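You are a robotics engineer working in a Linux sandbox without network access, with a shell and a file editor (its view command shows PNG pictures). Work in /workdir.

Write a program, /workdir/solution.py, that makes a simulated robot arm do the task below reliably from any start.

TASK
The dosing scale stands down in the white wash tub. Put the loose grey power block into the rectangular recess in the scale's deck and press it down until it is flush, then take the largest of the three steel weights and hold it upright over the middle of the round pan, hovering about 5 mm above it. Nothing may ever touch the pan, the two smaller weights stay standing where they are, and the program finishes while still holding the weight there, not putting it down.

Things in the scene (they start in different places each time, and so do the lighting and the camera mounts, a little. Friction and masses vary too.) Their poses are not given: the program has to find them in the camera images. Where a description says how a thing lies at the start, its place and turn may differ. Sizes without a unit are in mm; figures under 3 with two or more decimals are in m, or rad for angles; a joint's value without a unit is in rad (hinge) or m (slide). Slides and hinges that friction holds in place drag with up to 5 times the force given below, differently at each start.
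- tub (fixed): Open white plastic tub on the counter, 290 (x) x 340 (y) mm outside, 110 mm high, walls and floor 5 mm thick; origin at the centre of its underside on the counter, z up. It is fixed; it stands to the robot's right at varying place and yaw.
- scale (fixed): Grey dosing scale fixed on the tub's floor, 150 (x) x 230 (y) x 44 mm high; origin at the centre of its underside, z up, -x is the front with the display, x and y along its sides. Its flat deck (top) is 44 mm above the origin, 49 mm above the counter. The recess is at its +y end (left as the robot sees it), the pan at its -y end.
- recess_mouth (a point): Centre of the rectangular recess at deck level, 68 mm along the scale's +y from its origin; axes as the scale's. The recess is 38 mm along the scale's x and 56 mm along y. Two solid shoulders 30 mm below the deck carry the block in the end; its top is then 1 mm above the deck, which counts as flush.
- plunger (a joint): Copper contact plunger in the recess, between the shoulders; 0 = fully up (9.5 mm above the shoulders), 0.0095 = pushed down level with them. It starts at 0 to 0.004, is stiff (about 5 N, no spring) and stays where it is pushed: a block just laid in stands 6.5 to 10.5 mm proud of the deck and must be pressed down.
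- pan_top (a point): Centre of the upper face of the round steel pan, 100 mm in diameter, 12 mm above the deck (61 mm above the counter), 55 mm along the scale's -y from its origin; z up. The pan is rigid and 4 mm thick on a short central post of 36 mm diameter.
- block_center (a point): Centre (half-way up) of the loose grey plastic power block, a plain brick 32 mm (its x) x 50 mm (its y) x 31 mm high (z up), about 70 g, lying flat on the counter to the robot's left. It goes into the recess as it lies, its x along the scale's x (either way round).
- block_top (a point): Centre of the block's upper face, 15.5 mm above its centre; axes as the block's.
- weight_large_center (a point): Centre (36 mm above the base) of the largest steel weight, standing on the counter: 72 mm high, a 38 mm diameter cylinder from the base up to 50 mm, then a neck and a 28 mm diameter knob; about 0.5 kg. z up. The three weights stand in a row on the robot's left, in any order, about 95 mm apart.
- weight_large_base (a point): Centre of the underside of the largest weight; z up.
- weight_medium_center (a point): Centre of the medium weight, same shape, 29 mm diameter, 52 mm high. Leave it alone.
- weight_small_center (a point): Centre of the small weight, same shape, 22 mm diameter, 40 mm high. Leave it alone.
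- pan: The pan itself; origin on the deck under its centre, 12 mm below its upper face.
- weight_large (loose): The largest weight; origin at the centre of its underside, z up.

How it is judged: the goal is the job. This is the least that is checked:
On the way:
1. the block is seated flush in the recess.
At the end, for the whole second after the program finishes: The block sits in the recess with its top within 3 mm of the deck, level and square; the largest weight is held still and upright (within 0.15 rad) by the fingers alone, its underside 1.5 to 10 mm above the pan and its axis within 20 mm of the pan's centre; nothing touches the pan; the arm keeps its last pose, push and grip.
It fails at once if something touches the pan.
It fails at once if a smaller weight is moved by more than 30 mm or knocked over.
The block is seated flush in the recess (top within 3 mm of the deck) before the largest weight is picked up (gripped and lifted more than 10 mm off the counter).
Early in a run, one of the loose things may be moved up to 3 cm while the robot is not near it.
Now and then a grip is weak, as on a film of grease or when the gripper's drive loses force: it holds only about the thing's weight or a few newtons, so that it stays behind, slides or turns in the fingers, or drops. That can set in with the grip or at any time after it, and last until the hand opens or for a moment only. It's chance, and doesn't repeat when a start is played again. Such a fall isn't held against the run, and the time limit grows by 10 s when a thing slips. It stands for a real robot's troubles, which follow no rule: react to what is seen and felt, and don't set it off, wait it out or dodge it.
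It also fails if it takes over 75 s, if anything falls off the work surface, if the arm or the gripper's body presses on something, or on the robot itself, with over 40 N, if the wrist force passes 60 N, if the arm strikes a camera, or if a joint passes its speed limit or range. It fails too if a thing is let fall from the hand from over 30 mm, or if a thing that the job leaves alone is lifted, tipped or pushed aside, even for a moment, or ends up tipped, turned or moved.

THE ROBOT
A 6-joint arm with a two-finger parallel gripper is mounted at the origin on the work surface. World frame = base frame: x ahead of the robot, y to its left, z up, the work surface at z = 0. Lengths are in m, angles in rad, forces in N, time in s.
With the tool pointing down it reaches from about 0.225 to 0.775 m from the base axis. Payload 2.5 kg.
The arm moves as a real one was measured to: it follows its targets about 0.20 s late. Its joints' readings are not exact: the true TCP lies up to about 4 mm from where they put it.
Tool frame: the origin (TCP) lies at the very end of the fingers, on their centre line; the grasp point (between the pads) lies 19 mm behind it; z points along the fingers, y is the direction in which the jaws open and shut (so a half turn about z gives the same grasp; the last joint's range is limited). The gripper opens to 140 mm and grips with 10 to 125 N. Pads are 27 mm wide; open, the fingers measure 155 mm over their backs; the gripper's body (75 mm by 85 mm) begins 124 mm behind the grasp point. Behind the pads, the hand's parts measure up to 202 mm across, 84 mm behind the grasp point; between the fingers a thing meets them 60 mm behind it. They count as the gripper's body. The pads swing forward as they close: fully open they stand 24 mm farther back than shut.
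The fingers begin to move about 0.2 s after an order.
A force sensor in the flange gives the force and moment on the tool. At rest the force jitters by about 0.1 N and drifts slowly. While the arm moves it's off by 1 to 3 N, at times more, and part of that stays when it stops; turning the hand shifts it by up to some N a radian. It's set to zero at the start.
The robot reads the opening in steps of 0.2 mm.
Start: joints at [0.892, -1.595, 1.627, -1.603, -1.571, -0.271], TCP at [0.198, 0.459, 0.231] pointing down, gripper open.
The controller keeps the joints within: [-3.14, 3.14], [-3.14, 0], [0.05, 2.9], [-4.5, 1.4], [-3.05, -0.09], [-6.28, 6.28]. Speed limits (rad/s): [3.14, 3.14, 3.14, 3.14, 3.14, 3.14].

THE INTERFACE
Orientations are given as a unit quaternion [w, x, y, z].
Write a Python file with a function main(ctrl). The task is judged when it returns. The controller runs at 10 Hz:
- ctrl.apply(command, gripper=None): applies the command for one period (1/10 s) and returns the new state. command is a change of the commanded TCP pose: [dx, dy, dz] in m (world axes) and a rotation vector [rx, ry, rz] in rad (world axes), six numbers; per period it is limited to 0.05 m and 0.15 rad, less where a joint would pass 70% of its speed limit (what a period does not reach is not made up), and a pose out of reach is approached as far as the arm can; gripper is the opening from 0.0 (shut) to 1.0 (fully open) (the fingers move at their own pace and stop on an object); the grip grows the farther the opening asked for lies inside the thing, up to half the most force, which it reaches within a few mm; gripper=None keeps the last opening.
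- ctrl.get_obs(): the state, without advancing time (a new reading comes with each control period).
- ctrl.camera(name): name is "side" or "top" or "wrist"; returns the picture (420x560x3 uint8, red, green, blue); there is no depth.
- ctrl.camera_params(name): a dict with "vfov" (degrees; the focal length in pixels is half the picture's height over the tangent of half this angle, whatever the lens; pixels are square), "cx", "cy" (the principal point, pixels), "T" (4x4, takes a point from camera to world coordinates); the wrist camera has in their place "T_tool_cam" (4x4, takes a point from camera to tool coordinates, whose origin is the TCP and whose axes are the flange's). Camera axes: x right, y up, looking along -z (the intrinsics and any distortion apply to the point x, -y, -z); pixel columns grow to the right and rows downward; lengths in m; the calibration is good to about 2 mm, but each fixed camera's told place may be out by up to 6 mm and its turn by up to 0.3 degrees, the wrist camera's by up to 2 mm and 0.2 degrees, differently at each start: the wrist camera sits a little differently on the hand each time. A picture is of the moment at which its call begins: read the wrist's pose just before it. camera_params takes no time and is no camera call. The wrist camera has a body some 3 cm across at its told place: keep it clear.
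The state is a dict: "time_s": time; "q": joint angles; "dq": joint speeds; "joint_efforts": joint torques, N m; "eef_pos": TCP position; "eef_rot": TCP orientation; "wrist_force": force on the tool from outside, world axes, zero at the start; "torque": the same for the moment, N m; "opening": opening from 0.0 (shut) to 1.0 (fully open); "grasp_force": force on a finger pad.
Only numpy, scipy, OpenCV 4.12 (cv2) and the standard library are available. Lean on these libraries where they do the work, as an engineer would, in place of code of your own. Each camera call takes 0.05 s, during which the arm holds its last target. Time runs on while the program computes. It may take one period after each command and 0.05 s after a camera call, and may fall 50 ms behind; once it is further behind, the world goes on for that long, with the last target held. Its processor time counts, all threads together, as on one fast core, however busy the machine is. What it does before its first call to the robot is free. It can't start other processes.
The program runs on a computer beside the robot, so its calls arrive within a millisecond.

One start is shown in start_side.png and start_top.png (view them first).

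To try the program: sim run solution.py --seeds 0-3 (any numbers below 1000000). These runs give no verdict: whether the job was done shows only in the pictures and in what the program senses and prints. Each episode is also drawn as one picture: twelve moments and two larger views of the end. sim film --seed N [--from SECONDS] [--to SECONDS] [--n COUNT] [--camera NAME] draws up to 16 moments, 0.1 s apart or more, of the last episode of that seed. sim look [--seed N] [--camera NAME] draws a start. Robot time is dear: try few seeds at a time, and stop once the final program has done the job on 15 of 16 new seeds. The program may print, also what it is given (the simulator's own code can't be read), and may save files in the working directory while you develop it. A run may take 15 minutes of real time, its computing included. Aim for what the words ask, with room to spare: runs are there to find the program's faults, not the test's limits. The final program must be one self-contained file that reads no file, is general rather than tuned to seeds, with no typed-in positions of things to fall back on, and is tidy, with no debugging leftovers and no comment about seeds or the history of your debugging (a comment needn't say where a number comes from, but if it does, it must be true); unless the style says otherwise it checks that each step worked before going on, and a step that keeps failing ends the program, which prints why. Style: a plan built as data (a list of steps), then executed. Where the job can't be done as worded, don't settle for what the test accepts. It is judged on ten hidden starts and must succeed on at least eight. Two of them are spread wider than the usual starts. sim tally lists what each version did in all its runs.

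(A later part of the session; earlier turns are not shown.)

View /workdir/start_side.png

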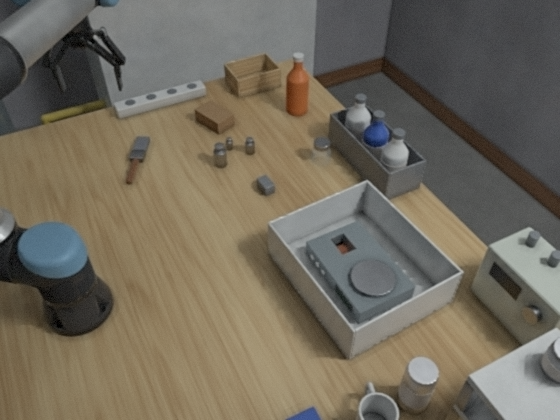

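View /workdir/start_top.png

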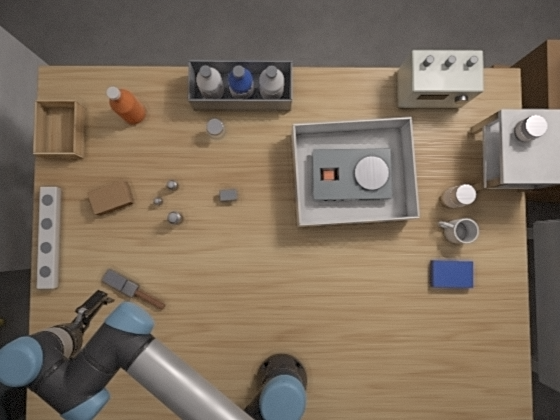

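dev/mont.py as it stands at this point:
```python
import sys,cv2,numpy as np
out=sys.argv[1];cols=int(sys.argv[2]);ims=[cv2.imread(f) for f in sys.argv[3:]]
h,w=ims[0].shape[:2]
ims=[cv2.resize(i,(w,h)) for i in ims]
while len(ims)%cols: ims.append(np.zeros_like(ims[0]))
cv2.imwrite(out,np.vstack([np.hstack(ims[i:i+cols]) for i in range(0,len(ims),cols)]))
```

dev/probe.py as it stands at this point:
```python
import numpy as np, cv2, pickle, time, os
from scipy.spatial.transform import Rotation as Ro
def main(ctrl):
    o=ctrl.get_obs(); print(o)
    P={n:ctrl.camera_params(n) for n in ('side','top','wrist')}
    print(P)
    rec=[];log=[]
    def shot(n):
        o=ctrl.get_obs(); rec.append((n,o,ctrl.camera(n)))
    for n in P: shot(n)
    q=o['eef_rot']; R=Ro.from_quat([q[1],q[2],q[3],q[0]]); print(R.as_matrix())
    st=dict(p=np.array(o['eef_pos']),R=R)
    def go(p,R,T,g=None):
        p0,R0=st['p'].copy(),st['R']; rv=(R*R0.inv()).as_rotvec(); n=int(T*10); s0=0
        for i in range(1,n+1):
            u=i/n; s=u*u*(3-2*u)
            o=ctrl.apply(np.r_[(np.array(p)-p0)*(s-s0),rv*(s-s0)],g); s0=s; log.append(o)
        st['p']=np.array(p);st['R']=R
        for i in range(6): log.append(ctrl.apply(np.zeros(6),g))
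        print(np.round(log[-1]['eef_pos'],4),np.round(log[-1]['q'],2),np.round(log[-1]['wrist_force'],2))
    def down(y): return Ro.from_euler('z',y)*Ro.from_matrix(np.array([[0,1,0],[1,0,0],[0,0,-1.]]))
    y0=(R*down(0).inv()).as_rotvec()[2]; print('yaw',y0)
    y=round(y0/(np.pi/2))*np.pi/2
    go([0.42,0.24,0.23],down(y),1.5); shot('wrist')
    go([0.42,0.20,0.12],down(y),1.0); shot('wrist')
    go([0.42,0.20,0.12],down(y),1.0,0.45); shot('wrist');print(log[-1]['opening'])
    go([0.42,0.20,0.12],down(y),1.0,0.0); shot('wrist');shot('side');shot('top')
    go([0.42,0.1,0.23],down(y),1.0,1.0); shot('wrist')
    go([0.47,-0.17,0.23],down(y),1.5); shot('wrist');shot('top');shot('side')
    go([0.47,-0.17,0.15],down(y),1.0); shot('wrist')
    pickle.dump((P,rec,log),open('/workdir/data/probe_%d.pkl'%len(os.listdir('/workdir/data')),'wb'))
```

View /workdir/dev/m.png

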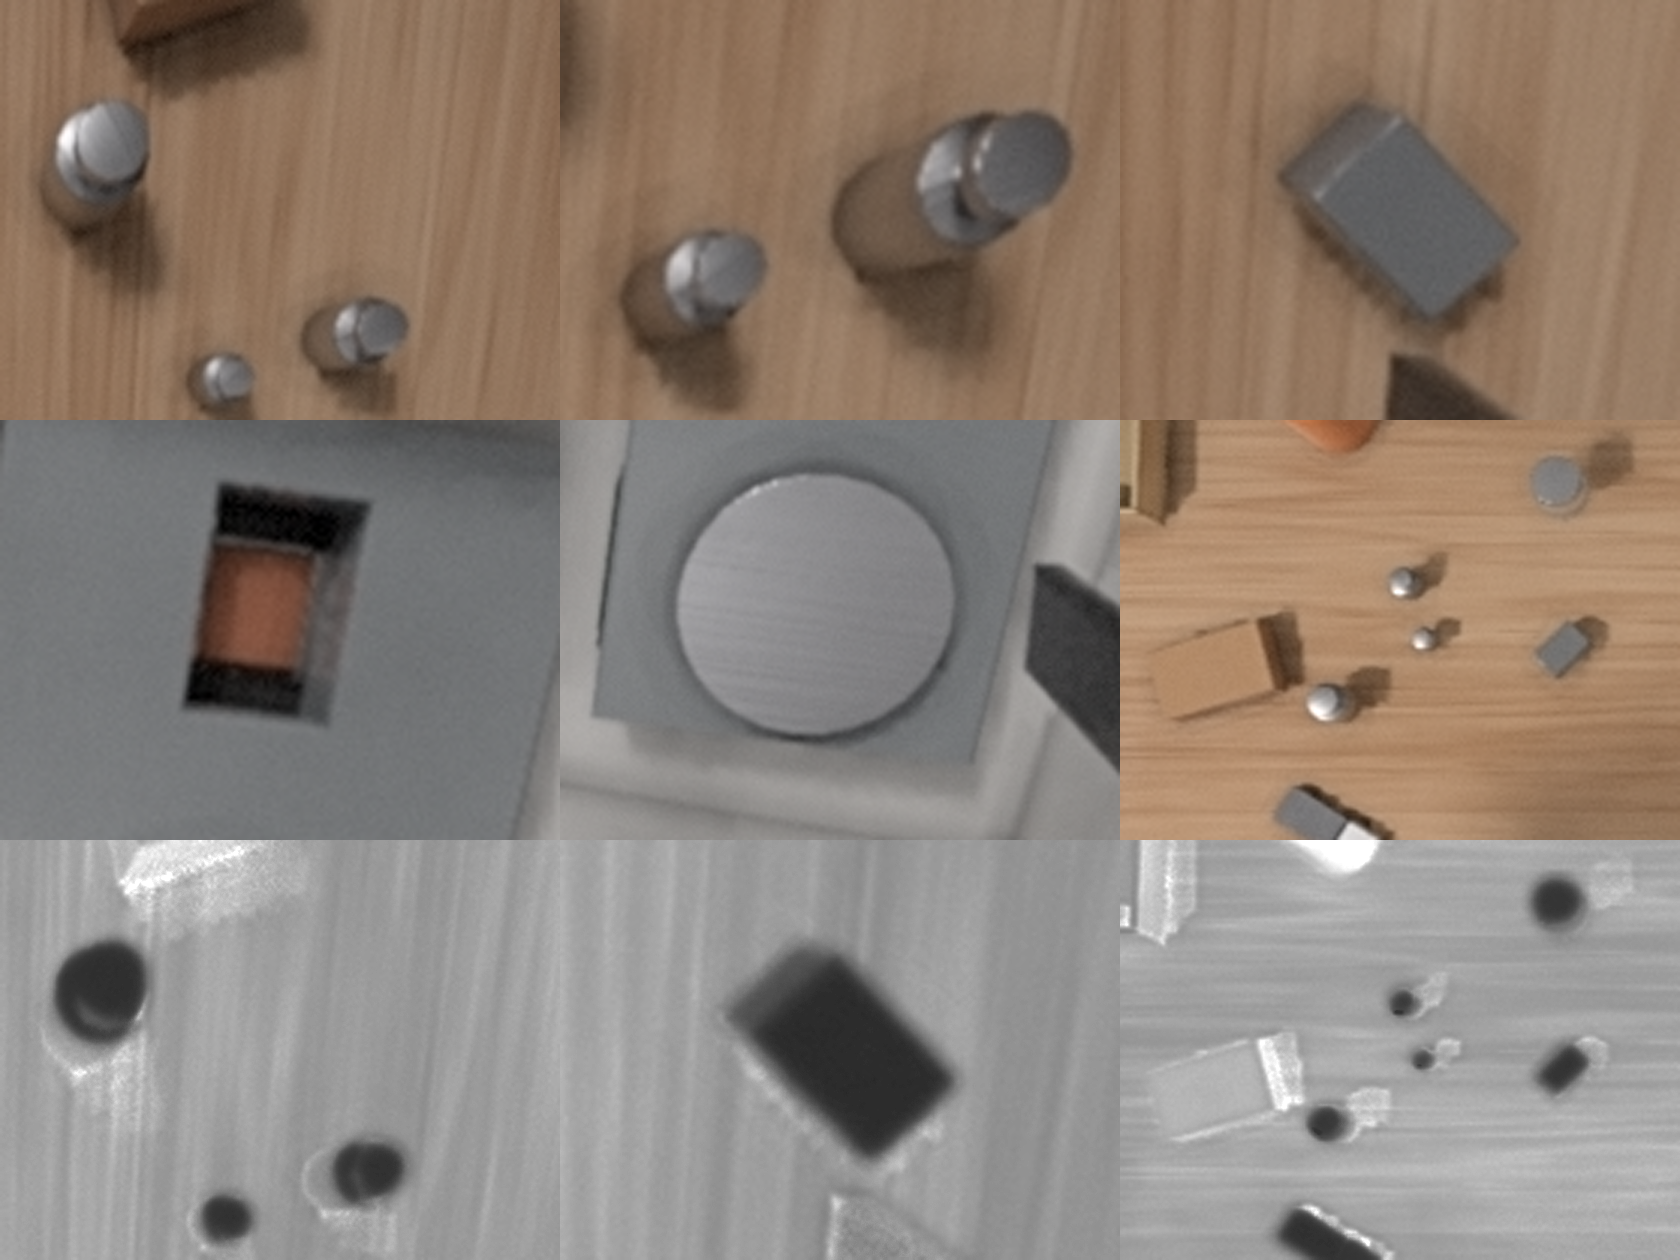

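```bash
cd /workdir; python3 - <<'E'
s=open('dev/probe.py').read()
s=s.replace("; print(o)","").replace("    print(P)\n","").replace("; print(R.as_matrix())","")
a=s.index("    go([0.42,0.24"); b=s.index("    pickle.dump")
s=s[:a]+"""    go([0.46,0.26,0.27],down(y),1.2); shot('wrist')
    go([0.56,0.19,0.27],down(y),0.7); shot('wrist')
    go([0.58,-0.2,0.22],down(y),1.3); shot('wrist')
"""+s[b:]
s=s.replace("len(os.listdir('/workdir/data'))","int(o['joint_efforts'][0]*0+P['top']['cx']*1000)")
open('dev/probe2.py','w').write(s)
E
sim run dev/probe2.py --seeds 1-7 | grep -v '^    '; ls -t data
```

```text
seed 1: ran (6.6 s)
  peaks (forces smoothed over 0.04 s; joint_speed as a share of its limit): {'wrist_N': 1.36, 'joint_speed': 0.4}
  printed:
seed 2: ran (6.6 s)
  peaks (forces smoothed over 0.04 s; joint_speed as a share of its limit): {'wrist_N': 1.36, 'joint_speed': 0.4}
  printed:
seed 3: ran (6.6 s)
  peaks (forces smoothed over 0.04 s; joint_speed as a share of its limit): {'wrist_N': 1.36, 'joint_speed': 0.4}
  printed:
seed 4: ran (6.6 s)
  peaks (forces smoothed over 0.04 s; joint_speed as a share of its limit): {'wrist_N': 1.36, 'joint_speed': 0.4}
  printed:
seed 5: ran (6.6 s)
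  peaks (forces smoothed over 0.04 s; joint_speed as a share of its limit): {'wrist_N': 1.36, 'joint_speed': 0.4}
  printed:
seed 6: ran (6.6 s)
  peaks (forces smoothed over 0.04 s; joint_speed as a share of its limit): {'wrist_N': 1.36, 'joint_speed': 0.4}
  printed:
seed 7: ran (6.6 s)
  peaks (forces smoothed over 0.04 s; joint_speed as a share of its limit): {'wrist_N': 1.36, 'joint_speed': 0.4}
  printed:
seed 1 drawn, picture: /workdir/pics/film_8_1.png
seed 2 drawn, picture: /workdir/pics/film_8_2.png
seed 3 drawn, picture: /workdir/pics/film_8_3.png
seed 4 drawn, picture: /workdir/pics/film_8_4.png
seed 5 drawn, picture: /workdir/pics/film_8_5.png
seed 6 drawn, picture: /workdir/pics/film_8_6.png
seed 7 drawn, picture: /workdir/pics/film_8_7.png
7 run
probe_277908.pkl
probe_0.pkl
```

```bash
cd /workdir; python3 -c "
import pickle,cv2,numpy as np
P,rec,log=pickle.load(open('data/probe_277908.pkl','rb'))
print(P)
for i,(n,o,im) in enumerate(rec): cv2.imwrite('dev/s%02d.png'%i,im[...,::-1])
"; python3 dev/mont.py dev/m.png 3 dev/s0{0..5}.png
```

View /workdir/dev/m.png

View /workdir/pics/film_8_4.png

```text
{'side': {'vfov': 42.7802379131478, 'cx': 278.3214965955197, 'cy': 208.4961905042257, 'T': array([[ 0.91406431,  0.2674768 , -0.30486488,  0.09491356],
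       [-0.40488795,  0.64537451, -0.64773258, -0.84868005],
       [ 0.02349858,  0.71550535,  0.69821194,  1.01929605],
       [ 0.        ,  0.        ,  0.        ,  1.        ]])}, 'top': {'vfov': 47.76756675418572, 'cx': 277.90875261186443, 'cy': 212.34408942698346, 'T': array([[ 0.01272272,  0.99752476, -0.0691555 ,  0.41982347],
       [-0.99991463,  0.01289802,  0.002089  ,  0.01569045],
       [ 0.0029758 ,  0.06912302,  0.99760371,  1.43857607],
       [ 0.        ,  0.        ,  0.        ,  1.        ]])}, 'wrist': {'vfov': 69.08809128837669, 'cx': 280.3682288130727, 'cy': 211.03923290714516, 'T_tool_cam': array([[-1.17640978e-04,  9.71165774e-01,  2.38405173e-01,
         7.91924343e-02],
       [ 9.99999903e-01,  1.28754269e-05,  4.41000469e-04,
        -1.59645946e-02],
       [ 4.25214993e-04,  2.38405201e-01, -9.71165681e-01,
        -2.23720001e-01],
       [ 0.00000000e+00,  0.00000000e+00,  0.00000000e+00,
         1.00000000e+00]])}}
```

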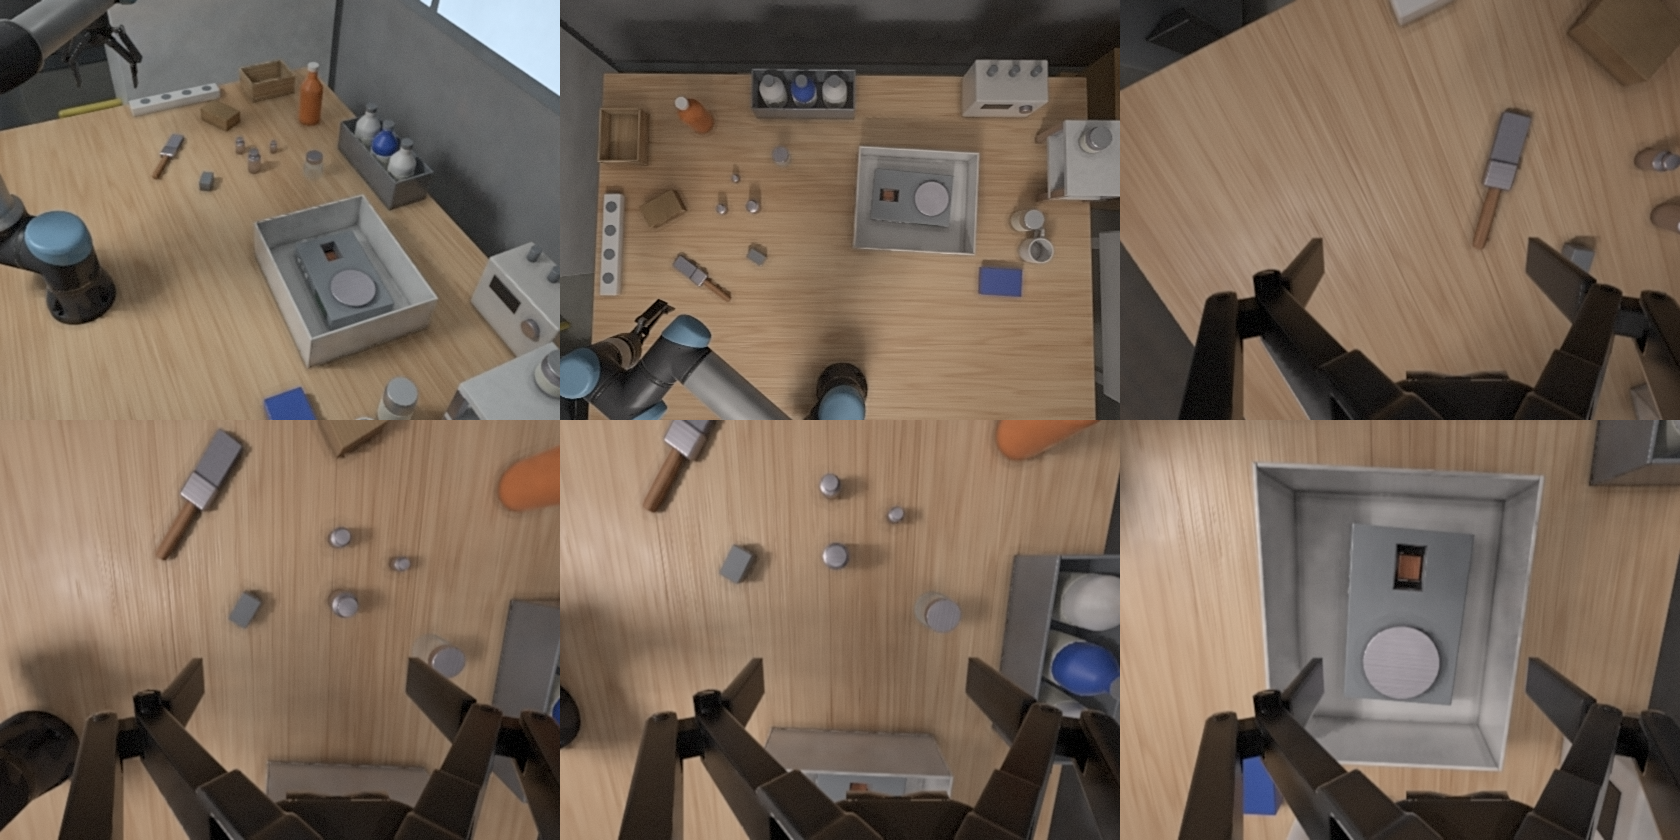

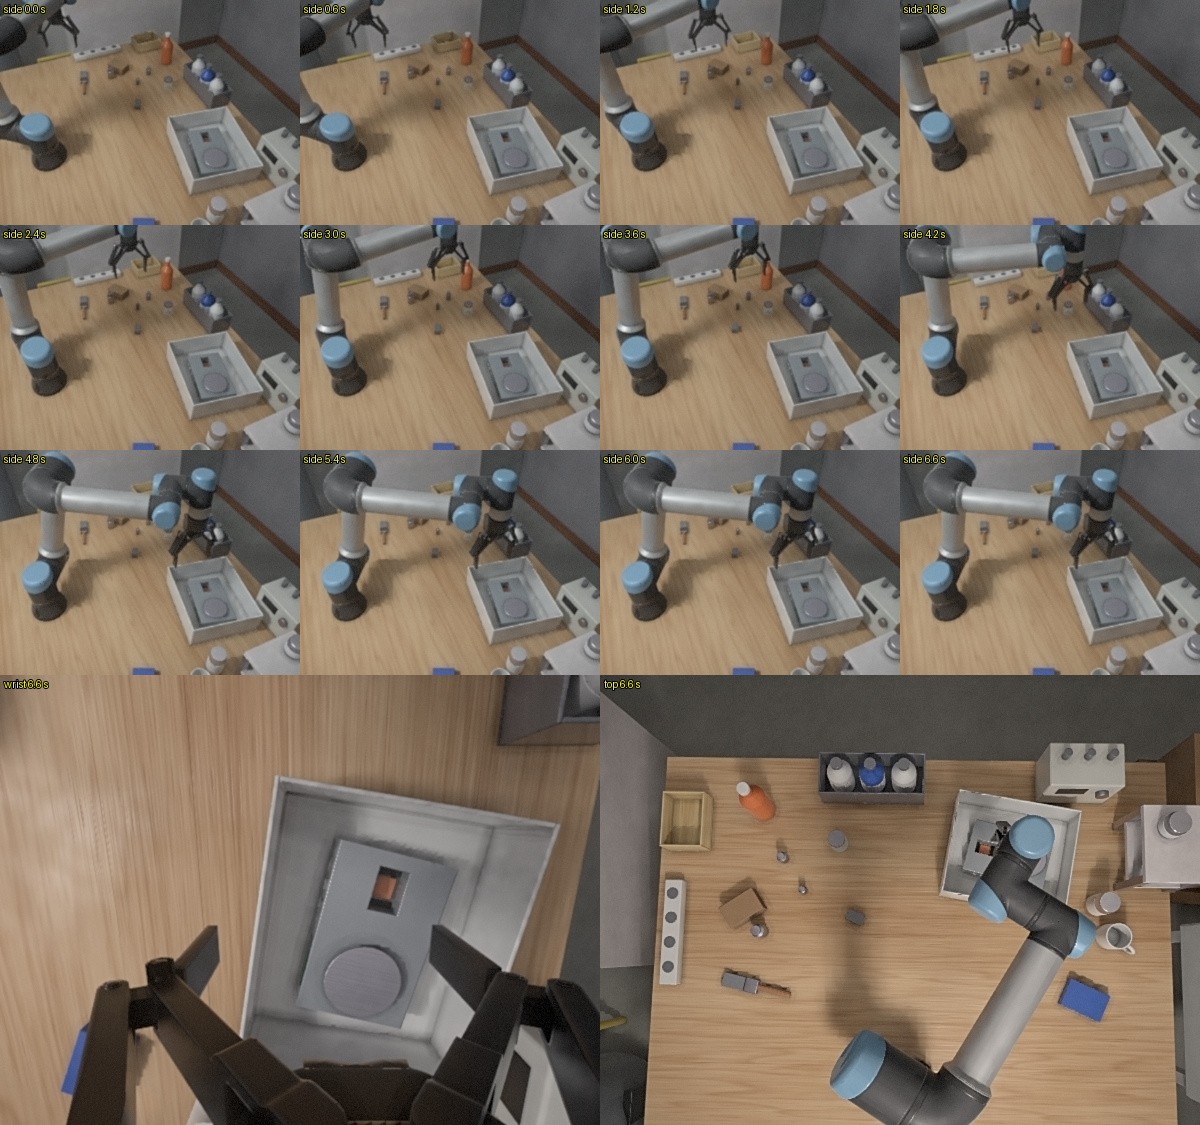

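```bash
cd /workdir; cat > dev/p1.py <<'E'
"""Seat the power block in the scale's recess, then hover the largest weight over the pan.

The job is the list PLAN at the end of this file. Lengths are in m, angles in rad, forces in N.
The pose of a thing is the array (x, y, z, yaw); the hand always points straight down.
"""
from dataclasses import dataclass, field
from typing import Callable, NamedTuple

import cv2
import numpy as np
from scipy import ndimage
from scipy.optimize import least_squares
from scipy.spatial.transform import Rotation

# ---------------------------------------------------------------- sizes

DECK_Z = 0.049
DECK_SIZE = (0.150, 0.230)
RECESS_SIZE = (0.038, 0.056)
RECESS_Y = 0.068
PAN_Y = -0.055
PAN_RADIUS = 0.050
PAN_RISE = 0.012
FLUSH_RISE = 0.001
BLOCK_SIZE = (0.032, 0.050)
BLOCK_HEIGHT = 0.031
WEIGHT_HEIGHT = 0.072
BODY_HEIGHT = 0.050
BODY_RADIUS = 0.019
KNOB_RADIUS = 0.014
FULL_OPENING = 0.140
PAD_WIDTH = 0.027


class StepFailed(Exception):
    """A step's check did not pass; the message says why."""


def turn(yaw):
    return Rotation.from_rotvec([0.0, 0.0, yaw]).as_matrix()


def wrap(angle, period=2 * np.pi):
    return (angle + period / 2) % period - period / 2


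def place(pose, points):
    """Points given in a thing's frame, in the frame that its pose is given in."""
    return np.asarray(points) @ turn(pose[3]).T + pose[:3]


# ---------------------------------------------------------------- models
# An outline is an array (n, 2, 3): points on a thing's edges, each with a second point
# a little farther along the edge.

def rectangle(size, y=0.0, spacing=0.003):
    corners = np.array([[1, 1, 0], [-1, 1, 0], [-1, -1, 0], [1, -1, 0]]) * [*size, 0] / 2
    sides = []
    for a, b in zip(corners, np.roll(corners, -1, axis=0)):
        length = np.linalg.norm(b - a)
        along = np.arange(0.004, length - 0.0039, spacing)
        along += (length - along[0] - along[-1]) / 2
        sides.append(a + (along[:, None, None] + [[0.0], [1e-4]]) * (b - a) / length)
    return np.concatenate(sides) + [0, y, 0]


def circle(radius, y=0.0, z=0.0, count=40):
    a = np.linspace(0, 2 * np.pi, count, endpoint=False)[:, None] + [0, 0.01]
    return np.stack([radius * np.cos(a), radius * np.sin(a) + y, np.full_like(a, z)], axis=-1)


class Thing(NamedTuple):
    """A loose thing. Its frame lies at the centre of its grey upper face (the weight's shoulder)."""
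    name: str
    outline: np.ndarray
    face_z: float
    inset: Callable     # (x, y) -> how far a point lies inside that face's edge
    yaws: np.ndarray    # the turns that look different


SCALE_OUTLINE = np.concatenate([rectangle(DECK_SIZE, spacing=0.008),
                                rectangle(RECESS_SIZE, RECESS_Y),
                                circle(PAN_RADIUS, PAN_Y, PAN_RISE, 60)])
BLOCK = Thing("block", rectangle(BLOCK_SIZE, spacing=0.002), BLOCK_HEIGHT,
              lambda x, y: np.minimum(BLOCK_SIZE[0] / 2 - abs(x), BLOCK_SIZE[1] / 2 - abs(y)),
              np.linspace(0, np.pi, 18, endpoint=False))
WEIGHT = Thing("largest weight",
               np.concatenate([circle(BODY_RADIUS), circle(KNOB_RADIUS, z=WEIGHT_HEIGHT - BODY_HEIGHT)]),
               BODY_HEIGHT, lambda x, y: BODY_RADIUS - np.hypot(x, y), np.zeros(1))


# ---------------------------------------------------------------- vision

class Grid:
    """A square raster on a level plane; its first axis is x and its second y."""

    def __init__(self, centre, half_width, cell):
        steps = np.arange(-round(half_width / cell), round(half_width / cell) + 1) * cell
        self.x, self.y = np.meshgrid(steps + centre[0], steps + centre[1], indexing="ij")
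        self.cell = cell

    def points(self, z):
        return np.stack([self.x, self.y, np.full_like(self.x, z)], axis=-1)

    def peaks(self, score, count):
        """Indices of the highest local maxima, best first."""
        i, j = np.nonzero(score == ndimage.maximum_filter(score, int(0.03 / self.cell)))
        best = np.argsort(-score[i, j])[:count]
        return list(zip(i[best], j[best]))


class View:
    """A picture with its camera's pose. Rows from last_row down may show the hand."""

    def __init__(self, picture, params, pose, last_row=None):
        self.rgb = picture.astype(np.float32)
        self.pose = pose
        self.focal = picture.shape[0] / 2 / np.tan(np.radians(params["vfov"]) / 2)
        self.centre = np.array([params["cx"], params["cy"]])
        self.limit = np.array([picture.shape[1] - 1, last_row or picture.shape[0] - 1])
        red, blue = self.rgb[..., 0], self.rgb[..., 2]
        self.light = cv2.cvtColor(self.rgb, cv2.COLOR_RGB2GRAY)
        self.warmth = (red - blue) / (red + blue + 10)
        self.edge_channels = cv2.GaussianBlur(
            np.dstack([np.log(self.light + 30), 1.5 * self.warmth]), (0, 0), 0.6)

    def project(self, points):
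        p = (points - self.pose[:3, 3]) @ self.pose[:3, :3]
        return self.centre + self.focal * p[..., :2] * [-1, 1] / p[..., 2:]

    def sees(self, pixels):
        return ((pixels >= 0) & (pixels <= self.limit)).all(axis=-1)

    @staticmethod
    def sample(image, pixels):
        return cv2.remap(image, pixels.astype(np.float32), None, cv2.INTER_LINEAR,
                         borderMode=cv2.BORDER_REPLICATE)

    def greyness(self, grid, z):
        """The plane at height z: 0 where it has the wood's colour, 1 where it is grey or unseen."""
        wood = np.percentile(self.warmth[:self.limit[1]:4, ::4], 75)
        pixels = self.project(grid.points(z))
        grey = np.clip((0.8 - self.sample(self.warmth, pixels) / wood) / 0.55, 0, 1)
        return np.where(self.sees(pixels), grey, 1).astype(np.float32)

    def edge_profiles(self, outline, offsets):
        """For the outline's points: pixels, normals, and edge strength at offsets along the normals."""
        pixels = self.project(outline)
        along = pixels[:, 1] - pixels[:, 0]
        normals = along[:, ::-1] * [1, -1] / np.linalg.norm(along, axis=1, keepdims=True)
        line = pixels[:, :1] + offsets[:, None] * normals[:, None]
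        ahead, behind = (self.sample(self.edge_channels, line + s * normals[:, None]) for s in (0.75, -0.75))
        return pixels[:, 0], normals, np.linalg.norm(ahead - behind, axis=-1) * self.sees(line)


def search_outline(view, outline, guess, shifts, turns):
    """Best match of an outline to the picture's edges among shifted and turned guesses: (score, pose)."""
    offsets = np.stack(np.meshgrid(shifts, shifts, [0.0]), axis=-1).reshape(-1, 3)
    best = (-1.0, guess)
    for yaw in guess[3] + turns:
        trials = place([*guess[:3], yaw], outline) + offsets[:, None, None]
        strength = view.edge_profiles(trials.reshape(-1, 2, 3), np.zeros(1))[2]
        scores = np.minimum(strength, 0.12).reshape(len(offsets), -1).mean(axis=1)
        if scores.max() > best[0]:
            best = (scores.max(), np.r_[guess[:3] + offsets[scores.argmax()], yaw])
    return best


def fit_outline(views, outline, guess, free, reaches=(4.0, 2.5, 1.5)):
    """Fit the pose's free components to the nearest edges: (pose, share of points that lie on one)."""
    pose, free = np.array(guess, float), list(free)
    for reach in reaches:
        offsets = np.arange(-reach - 0.25, reach + 0.3, 0.25)
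        matches, seen = [], 0
        for view in views:
            pixels, normals, strength = view.edge_profiles(place(pose, outline), offsets)
            inner = strength[:, 1:-1]
            crest = (inner >= strength[:, :-2]) & (inner > strength[:, 2:]) & (inner > 0.025)
            merit = crest * np.sqrt(inner) * np.exp(-0.5 * (offsets[1:-1] / reach) ** 2)
            found = merit.max(axis=1) > 0
            edges = pixels + offsets[1:-1][merit.argmax(axis=1), None] * normals
            matches.append((view, outline[found, 0], edges[found], normals[found]))
            seen += view.sees(pixels).sum()

        def misses(values):
            pose[free] = values
            return np.concatenate([((v.project(place(pose, p)) - e) * n).sum(axis=1) for v, p, e, n in matches])

        if sum(len(m[1]) for m in matches) < 12:
            return pose, 0.0
        result = least_squares(misses, pose[free], loss="cauchy", f_scale=0.5, x_scale=0.001,
                               xtol=1e-5, max_nfev=12)
        on_edge = abs(misses(result.x)) < 1.0
    return pose, on_edge.sum() / max(seen, len(outline) * len(views) / 2)


def face_candidates(views, thing, grid, count):
    """Places where all views show a grey patch like the thing's upper face: [(score, pose)], best first."""
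    greys = [view.greyness(grid, thing.face_z) for view in views]
    within, around = np.min(greys, axis=0), np.max(greys, axis=0)
    offsets = Grid((0, 0), 0.042, grid.cell).points(0.0)
    scores = []
    for yaw in thing.yaws:
        local = offsets @ turn(yaw)
        inset = thing.inset(local[..., 0], local[..., 1])
        face, border, ring = inset > 0, (inset > 0) & (inset < 0.005), (inset < -0.001) & (inset > -0.007)
        filled = (face / face.sum() + border / border.sum()) / 2
        scores.append(cv2.filter2D(within, -1, filled) - cv2.filter2D(around, -1, ring / ring.sum()))
    best, which = np.max(scores, axis=0), np.argmax(scores, axis=0)
    return [(best[k], np.array([grid.x[k], grid.y[k], thing.face_z, thing.yaws[which[k]]]))
            for k in grid.peaks(best, count)]


def scale_from_above(view):
    """The scale's pose (at deck level) in the top picture, starting from its copper plunger."""
    grid = Grid((0.5, -0.25), 0.4, 0.003)
    grey = view.greyness(grid, DECK_Z - 0.02)
    radius = np.linalg.norm(Grid((0, 0), 0.06, grid.cell).points(0.0), axis=-1)
    spot, ring = radius < 0.010, (radius > 0.035) & (radius < 0.06)
    score = cv2.filter2D(grey, -1, ring / ring.sum() - spot / spot.sum())
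    about_recess = SCALE_OUTLINE - [0, RECESS_Y, 0]
    matches = [search_outline(view, about_recess, np.array([grid.x[k], grid.y[k], DECK_Z, 0.0]),
                              np.arange(-0.006, 0.007, 0.003), np.arange(-0.9, 0.91, 0.03))
               for k in grid.peaks(score, 2)]
    recess = max(matches, key=lambda match: match[0])[1]
    return fit_outline([view], SCALE_OUTLINE, np.r_[place(recess, [0, -RECESS_Y, 0]), recess[3]], (0, 1, 3),
                       reaches=(2.0, 1.5))


def clutter_map(views, grid, z):
    """0 where two views agree on the grain of the surface at height z, 1 where something stands on it."""
    def smooth(image, width):
        return cv2.GaussianBlur(image, (0, 0), width / grid.cell)

    flat = [np.log(v.sample(v.light, v.project(grid.points(z))) + 10) for v in views]
    a, b = (smooth(f, 0.001) - smooth(f, 0.003) for f in flat)
    agreement = 2 * smooth(a * b, 0.003) / (smooth(a * a + b * b, 0.003) + 1e-5)
    return np.clip((0.6 - agreement) / 0.4, 0, 1)
E
cat > dev/lib.py <<'E'
import pickle,sys,time
import numpy as np,cv2
from scipy.spatial.transform import Rotation
np.set_printoptions(precision=4,suppress=True,linewidth=160)
def toolT(o):
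    T=np.eye(4);T[:3,:3]=Rotation.from_quat(o['eef_rot'],scalar_first=True).as_matrix();T[:3,3]=o['eef_pos'];return T
def mk(S,P,r,last=232,tool=False):
    n,o,im=r
    if n=='wrist': return S.View(im,P[n],(np.eye(4) if tool else toolT(o))@P[n]['T_tool_cam'],last)
    return S.View(im,P[n],P[n]['T'])
def draw(v,pts,half=70,size=420):
    px=v.project(pts[:,0]); c=px.mean(0); k=size/2/half
    M=np.array([[k,0,size/2-k*c[0]],[0,k,size/2-k*c[1]]])
    im=cv2.warpAffine(v.rgb[...,::-1].astype('uint8'),M,(size,size),flags=cv2.INTER_CUBIC)
    for p in px: cv2.circle(im,tuple(int(round(a)) for a in M@[*p,1]),1,(0,255,0),-1)
    return im
def mont(ims,cols,f='/workdir/dev/m.png'):
    ims=list(ims)
    while len(ims)%cols: ims.append(np.zeros_like(ims[0]))
    cv2.imwrite(f,np.vstack([np.hstack(ims[i:i+cols]) for i in range(0,len(ims),cols)]))
E
cat > dev/t1.py <<'E'
from lib import *
import p1 as S
ims=[]
for f,pair,sc in (('probe_0',(3,4),13),('probe_277908',(3,4),5)):
    P,rec,log=pickle.load(open('../data/%s.pkl'%f,'rb'))
    top=mk(S,P,rec[1]); t=time.process_time()
    s,q=S.scale_from_above(top); print('scale',s,q,time.process_time()-t)
    ims.append(draw(top,S.place(s,S.SCALE_OUTLINE)))
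    w=mk(S,P,rec[sc]); t=time.process_time()
    sco,g=S.search_outline(w,S.SCALE_OUTLINE,s,np.arange(-.016,.017,.002),np.arange(-.04,.041,.02))
    s2,q=S.fit_outline([w],S.SCALE_OUTLINE,g,range(4)); print(sco,g,s2,q,time.process_time()-t)
    ims.append(draw(w,S.place(s2,S.SCALE_OUTLINE),130))
    vs=[mk(S,P,rec[i]) for i in pair]
    for th in (S.BLOCK,S.WEIGHT):
        t=time.process_time();c=S.face_candidates([top],th,S.Grid((.5,.25),.32,.002),5);print(th.name,time.process_time()-t)
        for a in c: print('   ',a)
        t=time.process_time();c=S.face_candidates(vs,th,S.Grid(c[0][1],.15,.0015),4);print('wrist',time.process_time()-t)
        for i,a in enumerate(c):
            p,q=S.fit_outline(vs,th.outline,a[1],range(4) if th is S.BLOCK else range(3)); print('   ',a,p,q)
            if i==0: ims+= [draw(v,S.place(p,th.outline),35) for v in vs]; best=p
    g=S.Grid(best,.14,.001); m=S.clutter_map(vs,g,best[2]-.05)
    ims.append(cv2.resize(cv2.cvtColor((m*255).astype('uint8'),cv2.COLOR_GRAY2BGR),(420,420)))
    ims.append(cv2.resize(vs[0].sample(vs[0].rgb,vs[0].project(g.points(0)))[...,::-1].astype('uint8'),(420,420)))
mont(ims,4)
E
cd dev; python3 t1.py
```

View /workdir/dev/m.png

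```text
scale [ 0.5193 -0.1546  0.049  -0.1358] 0.8605769230769231 0.151270998
Traceback (most recent call last):
  File "/workdir/dev/t1.py", line 10, in <module>
    sco,g=S.search_outline(w,S.SCALE_OUTLINE,s,np.arange(-.016,.017,.002),np.arange(-.04,.041,.02))
          ~~~~~~~~~~~~~~~~^^^^^^^^^^^^^^^^^^^^^^^^^^^^^^^^^^^^^^^^^^^^^^^^^^^^^^^^^^^^^^^^^^^^^^^^^
  File "/workdir/dev/p1.py", line 162, in search_outline
    strength = view.edge_profiles(trials.reshape(-1, 2, 3), np.zeros(1))[2]
               ~~~~~~~~~~~~~~~~~~^^^^^^^^^^^^^^^^^^^^^^^^^^^^^^^^^^^^^^^
  File "/workdir/dev/p1.py", line 152, in edge_profiles
    ahead, behind = (self.sample(self.edge_channels, line + s * normals[:, None]) for s in (0.75, -0.75))
    ^^^^^^^^^^^^^
  File "/workdir/dev/p1.py", line 152, in <genexpr>
    ahead, behind = (self.sample(self.edge_channels, line + s * normals[:, None]) for s in (0.75, -0.75))
                     ~~~~~~~~~~~^^^^^^^^^^^^^^^^^^^^^^^^^^^^^^^^^^^^^^^^^^^^^^^^^
  File "/workdir/dev/p1.py", line 136, in sample
    return cv2.remap(image, pixels.astype(np.float32), None, cv2.INTER_LINEAR,
           ~~~~~~~~~^^^^^^^^^^^^^^^^^^^^^^^^^^^^^^^^^^^^^^^^^^^^^^^^^^^^^^^^^^
cv2.error: OpenCV(4.12.0) /io/opencv/modules/imgproc/src/imgwarp.cpp:1713: error: (-215:Assertion failed) dst.cols < SHRT_MAX && dst.rows < SHRT_MAX && src.cols < SHRT_MAX && src.rows < SHRT_MAX in function 'remap'
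```

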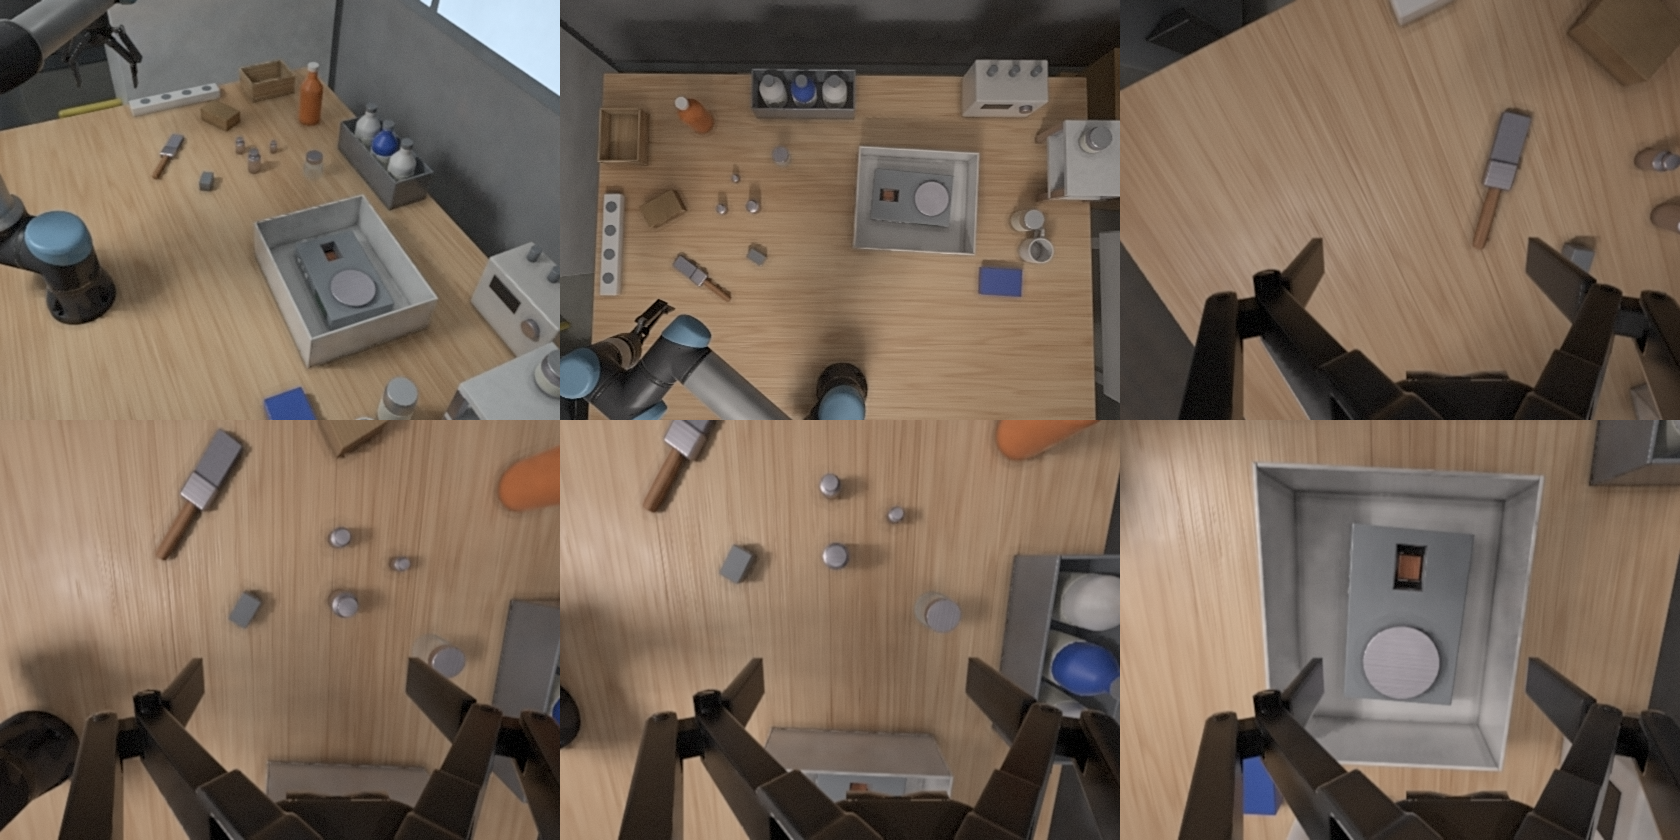

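```bash
cd /workdir/dev; python3 - <<'E'
s=open('p1.py').read()
a=s.index("    def edge_profiles"); b=s.index("def search_outline")
s=s[:a]+'''    def trace(self, outline):
        """The pixels of an outline's points and the edges' normals there."""
        pixels = self.project(outline)
        along = pixels[..., 1, :] - pixels[..., 0, :]
        return pixels[..., 0, :], along[..., ::-1] * [1, -1] / np.linalg.norm(along, axis=-1, keepdims=True)

    def edge_strength(self, pixels, normals):
        ahead, behind = (self.sample(self.edge_channels, pixels + s * normals) for s in (0.75, -0.75))
        return np.linalg.norm(ahead - behind, axis=-1) * self.sees(pixels)


'''+s[b:]
s=s.replace('''        strength = view.edge_profiles(trials.reshape(-1, 2, 3), np.zeros(1))[2]
        scores = np.minimum(strength, 0.12).reshape(len(offsets), -1).mean(axis=1)
''','''        scores = np.minimum(view.edge_strength(*view.trace(trials)), 0.12).mean(axis=1)
''')
s=s.replace('''            pixels, normals, strength = view.edge_profiles(place(pose, outline), offsets)
''','''            pixels, normals = view.trace(place(pose, outline))
            strength = view.edge_strength(pixels[:, None] + offsets[:, None] * normals[:, None], normals[:, None])
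''')
open('p1.py','w').write(s)
E
python3 t1.py
```

View /workdir/dev/m.png

```text
scale [ 0.5193 -0.1546  0.049  -0.1358] 0.8605769230769231 0.14057326199999998
0.059672236 [ 0.5193 -0.1586  0.049  -0.1358] [ 0.5196 -0.1588  0.0524 -0.1334] 0.8409090909090909 0.09101379500000006
block 0.21914400699999992
    (np.float32(0.6994494), array([0.536 , 0.198 , 0.031 , 0.6981]))
    (np.float32(0.5478328), array([0.706, 0.204, 0.031, 0.   ]))
    (np.float32(0.53665674), array([0.34  , 0.398 , 0.031 , 1.0472]))
    (np.float32(0.5337404), array([0.376, 0.446, 0.031, 2.618]))
    (np.float32(0.48758057), array([0.484, 0.42 , 0.031, 0.   ]))
wrist 0.10550354900000003
    (np.float32(0.3892728), array([0.5495, 0.348 , 0.031 , 0.    ])) [0.5567 0.3508 0.0111 0.0415] 0.32857142857142857
    (np.float32(0.19602382), array([0.5495, 0.3165, 0.031 , 0.    ])) [ 0.5447  0.3148  0.0439 -0.0188] 0.4142857142857143
    (np.float32(0.1642744), array([0.6125, 0.336 , 0.031 , 1.2217])) [0.6058 0.3341 0.0412 1.3245] 0.25
    (np.float32(0.16355515), array([0.386 , 0.1665, 0.031 , 1.5708])) [0.386  0.1665 0.031  1.5708] 0.0
largest weight 0.02378125200000003
    (np.float32(0.7508567), array([0.82 , 0.474, 0.05 , 0.   ]))
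    (np.float32(0.65736896), array([0.482, 0.422, 0.05 , 0.   ]))
    (np.float32(0.51599455), array([0.538, 0.192, 0.05 , 0.   ]))
    (np.float32(0.48889035), array([0.38 , 0.448, 0.05 , 0.   ]))
    (np.float32(0.44680142), array([0.344, 0.392, 0.05 , 0.   ]))
wrist 0.010973926000000134
    (np.float32(0.0), array([0.871, 0.381, 0.05 , 0.   ])) [0.871 0.381 0.05  0.   ] 0.0
    (np.float32(0.0), array([0.871, 0.369, 0.05 , 0.   ])) [0.871 0.369 0.05  0.   ] 0.0
    (np.float32(0.0), array([0.871 , 0.3705, 0.05  , 0.    ])) [0.871  0.3705 0.05   0.    ] 0.0
    (np.float32(0.0), array([0.871, 0.372, 0.05 , 0.   ])) [0.871 0.372 0.05  0.   ] 0.0
scale [ 0.5642 -0.204   0.049  -0.0797] 0.8990384615384616 0.18149712100000004
0.069627136 [ 0.5682 -0.202   0.049  -0.0797] [ 0.5684 -0.2024  0.0486 -0.0814] 0.7536231884057971 0.07981091100000004
block 0.22854601900000016
    (np.float32(0.6648622), array([0.382, 0.254, 0.031, 2.618]))
    (np.float32(0.5939424), array([ 0.704, -0.07 ,  0.031,  0.   ]))
    (np.float32(0.5491986), array([0.326 , 0.426 , 0.031 , 2.4435]))
    (np.float32(0.54716873), array([0.356, 0.468, 0.031, 2.618]))
    (np.float32(0.52157426), array([0.688 , 0.188 , 0.031 , 0.8727]))
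wrist 0.08472220900000016
    (np.float32(0.7417317), array([0.388 , 0.2585, 0.031 , 2.618 ])) [0.3865 0.2581 0.0291 2.5919] 0.9357142857142857
    (np.float32(0.39103165), array([0.532 , 0.3785, 0.031 , 0.    ])) [ 0.5337  0.3779  0.0339 -0.0977] 0.42857142857142855
    (np.float32(0.37578008), array([0.532 , 0.3545, 0.031 , 0.    ])) [0.5331 0.3533 0.0424 0.0345] 0.45714285714285713
    (np.float32(0.21924281), array([0.5245, 0.2765, 0.031 , 0.8727])) [0.5274 0.2757 0.0326 0.8766] 0.42142857142857143
largest weight 0.020727103000000024
    (np.float32(0.58480525), array([0.53 , 0.266, 0.05 , 0.   ]))
    (np.float32(0.50819725), array([0.362, 0.47 , 0.05 , 0.   ]))
    (np.float32(0.4851004), array([0.386, 0.254, 0.05 , 0.   ]))
    (np.float32(0.47727117), array([0.322, 0.414, 0.05 , 0.   ]))
    (np.float32(0.4161569), array([0.69 , 0.188, 0.05 , 0.   ]))
wrist 0.010346116000000016
    (np.float32(0.7461735), array([0.5375, 0.2705, 0.05  , 0.    ])) [0.5375 0.2698 0.0472 0.    ] 0.91875
    (np.float32(0.29222718), array([0.5255, 0.3575, 0.05  , 0.    ])) [0.5258 0.3621 0.0319 0.    ] 0.46875
    (np.float32(0.2024602), array([0.398, 0.266, 0.05 , 0.   ])) [0.3946 0.2666 0.0474 0.    ] 0.33125
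    (np.float32(0.12901728), array([0.6125, 0.3185, 0.05  , 0.    ])) [0.6126 0.3185 0.0476 0.    ] 0.43125
```

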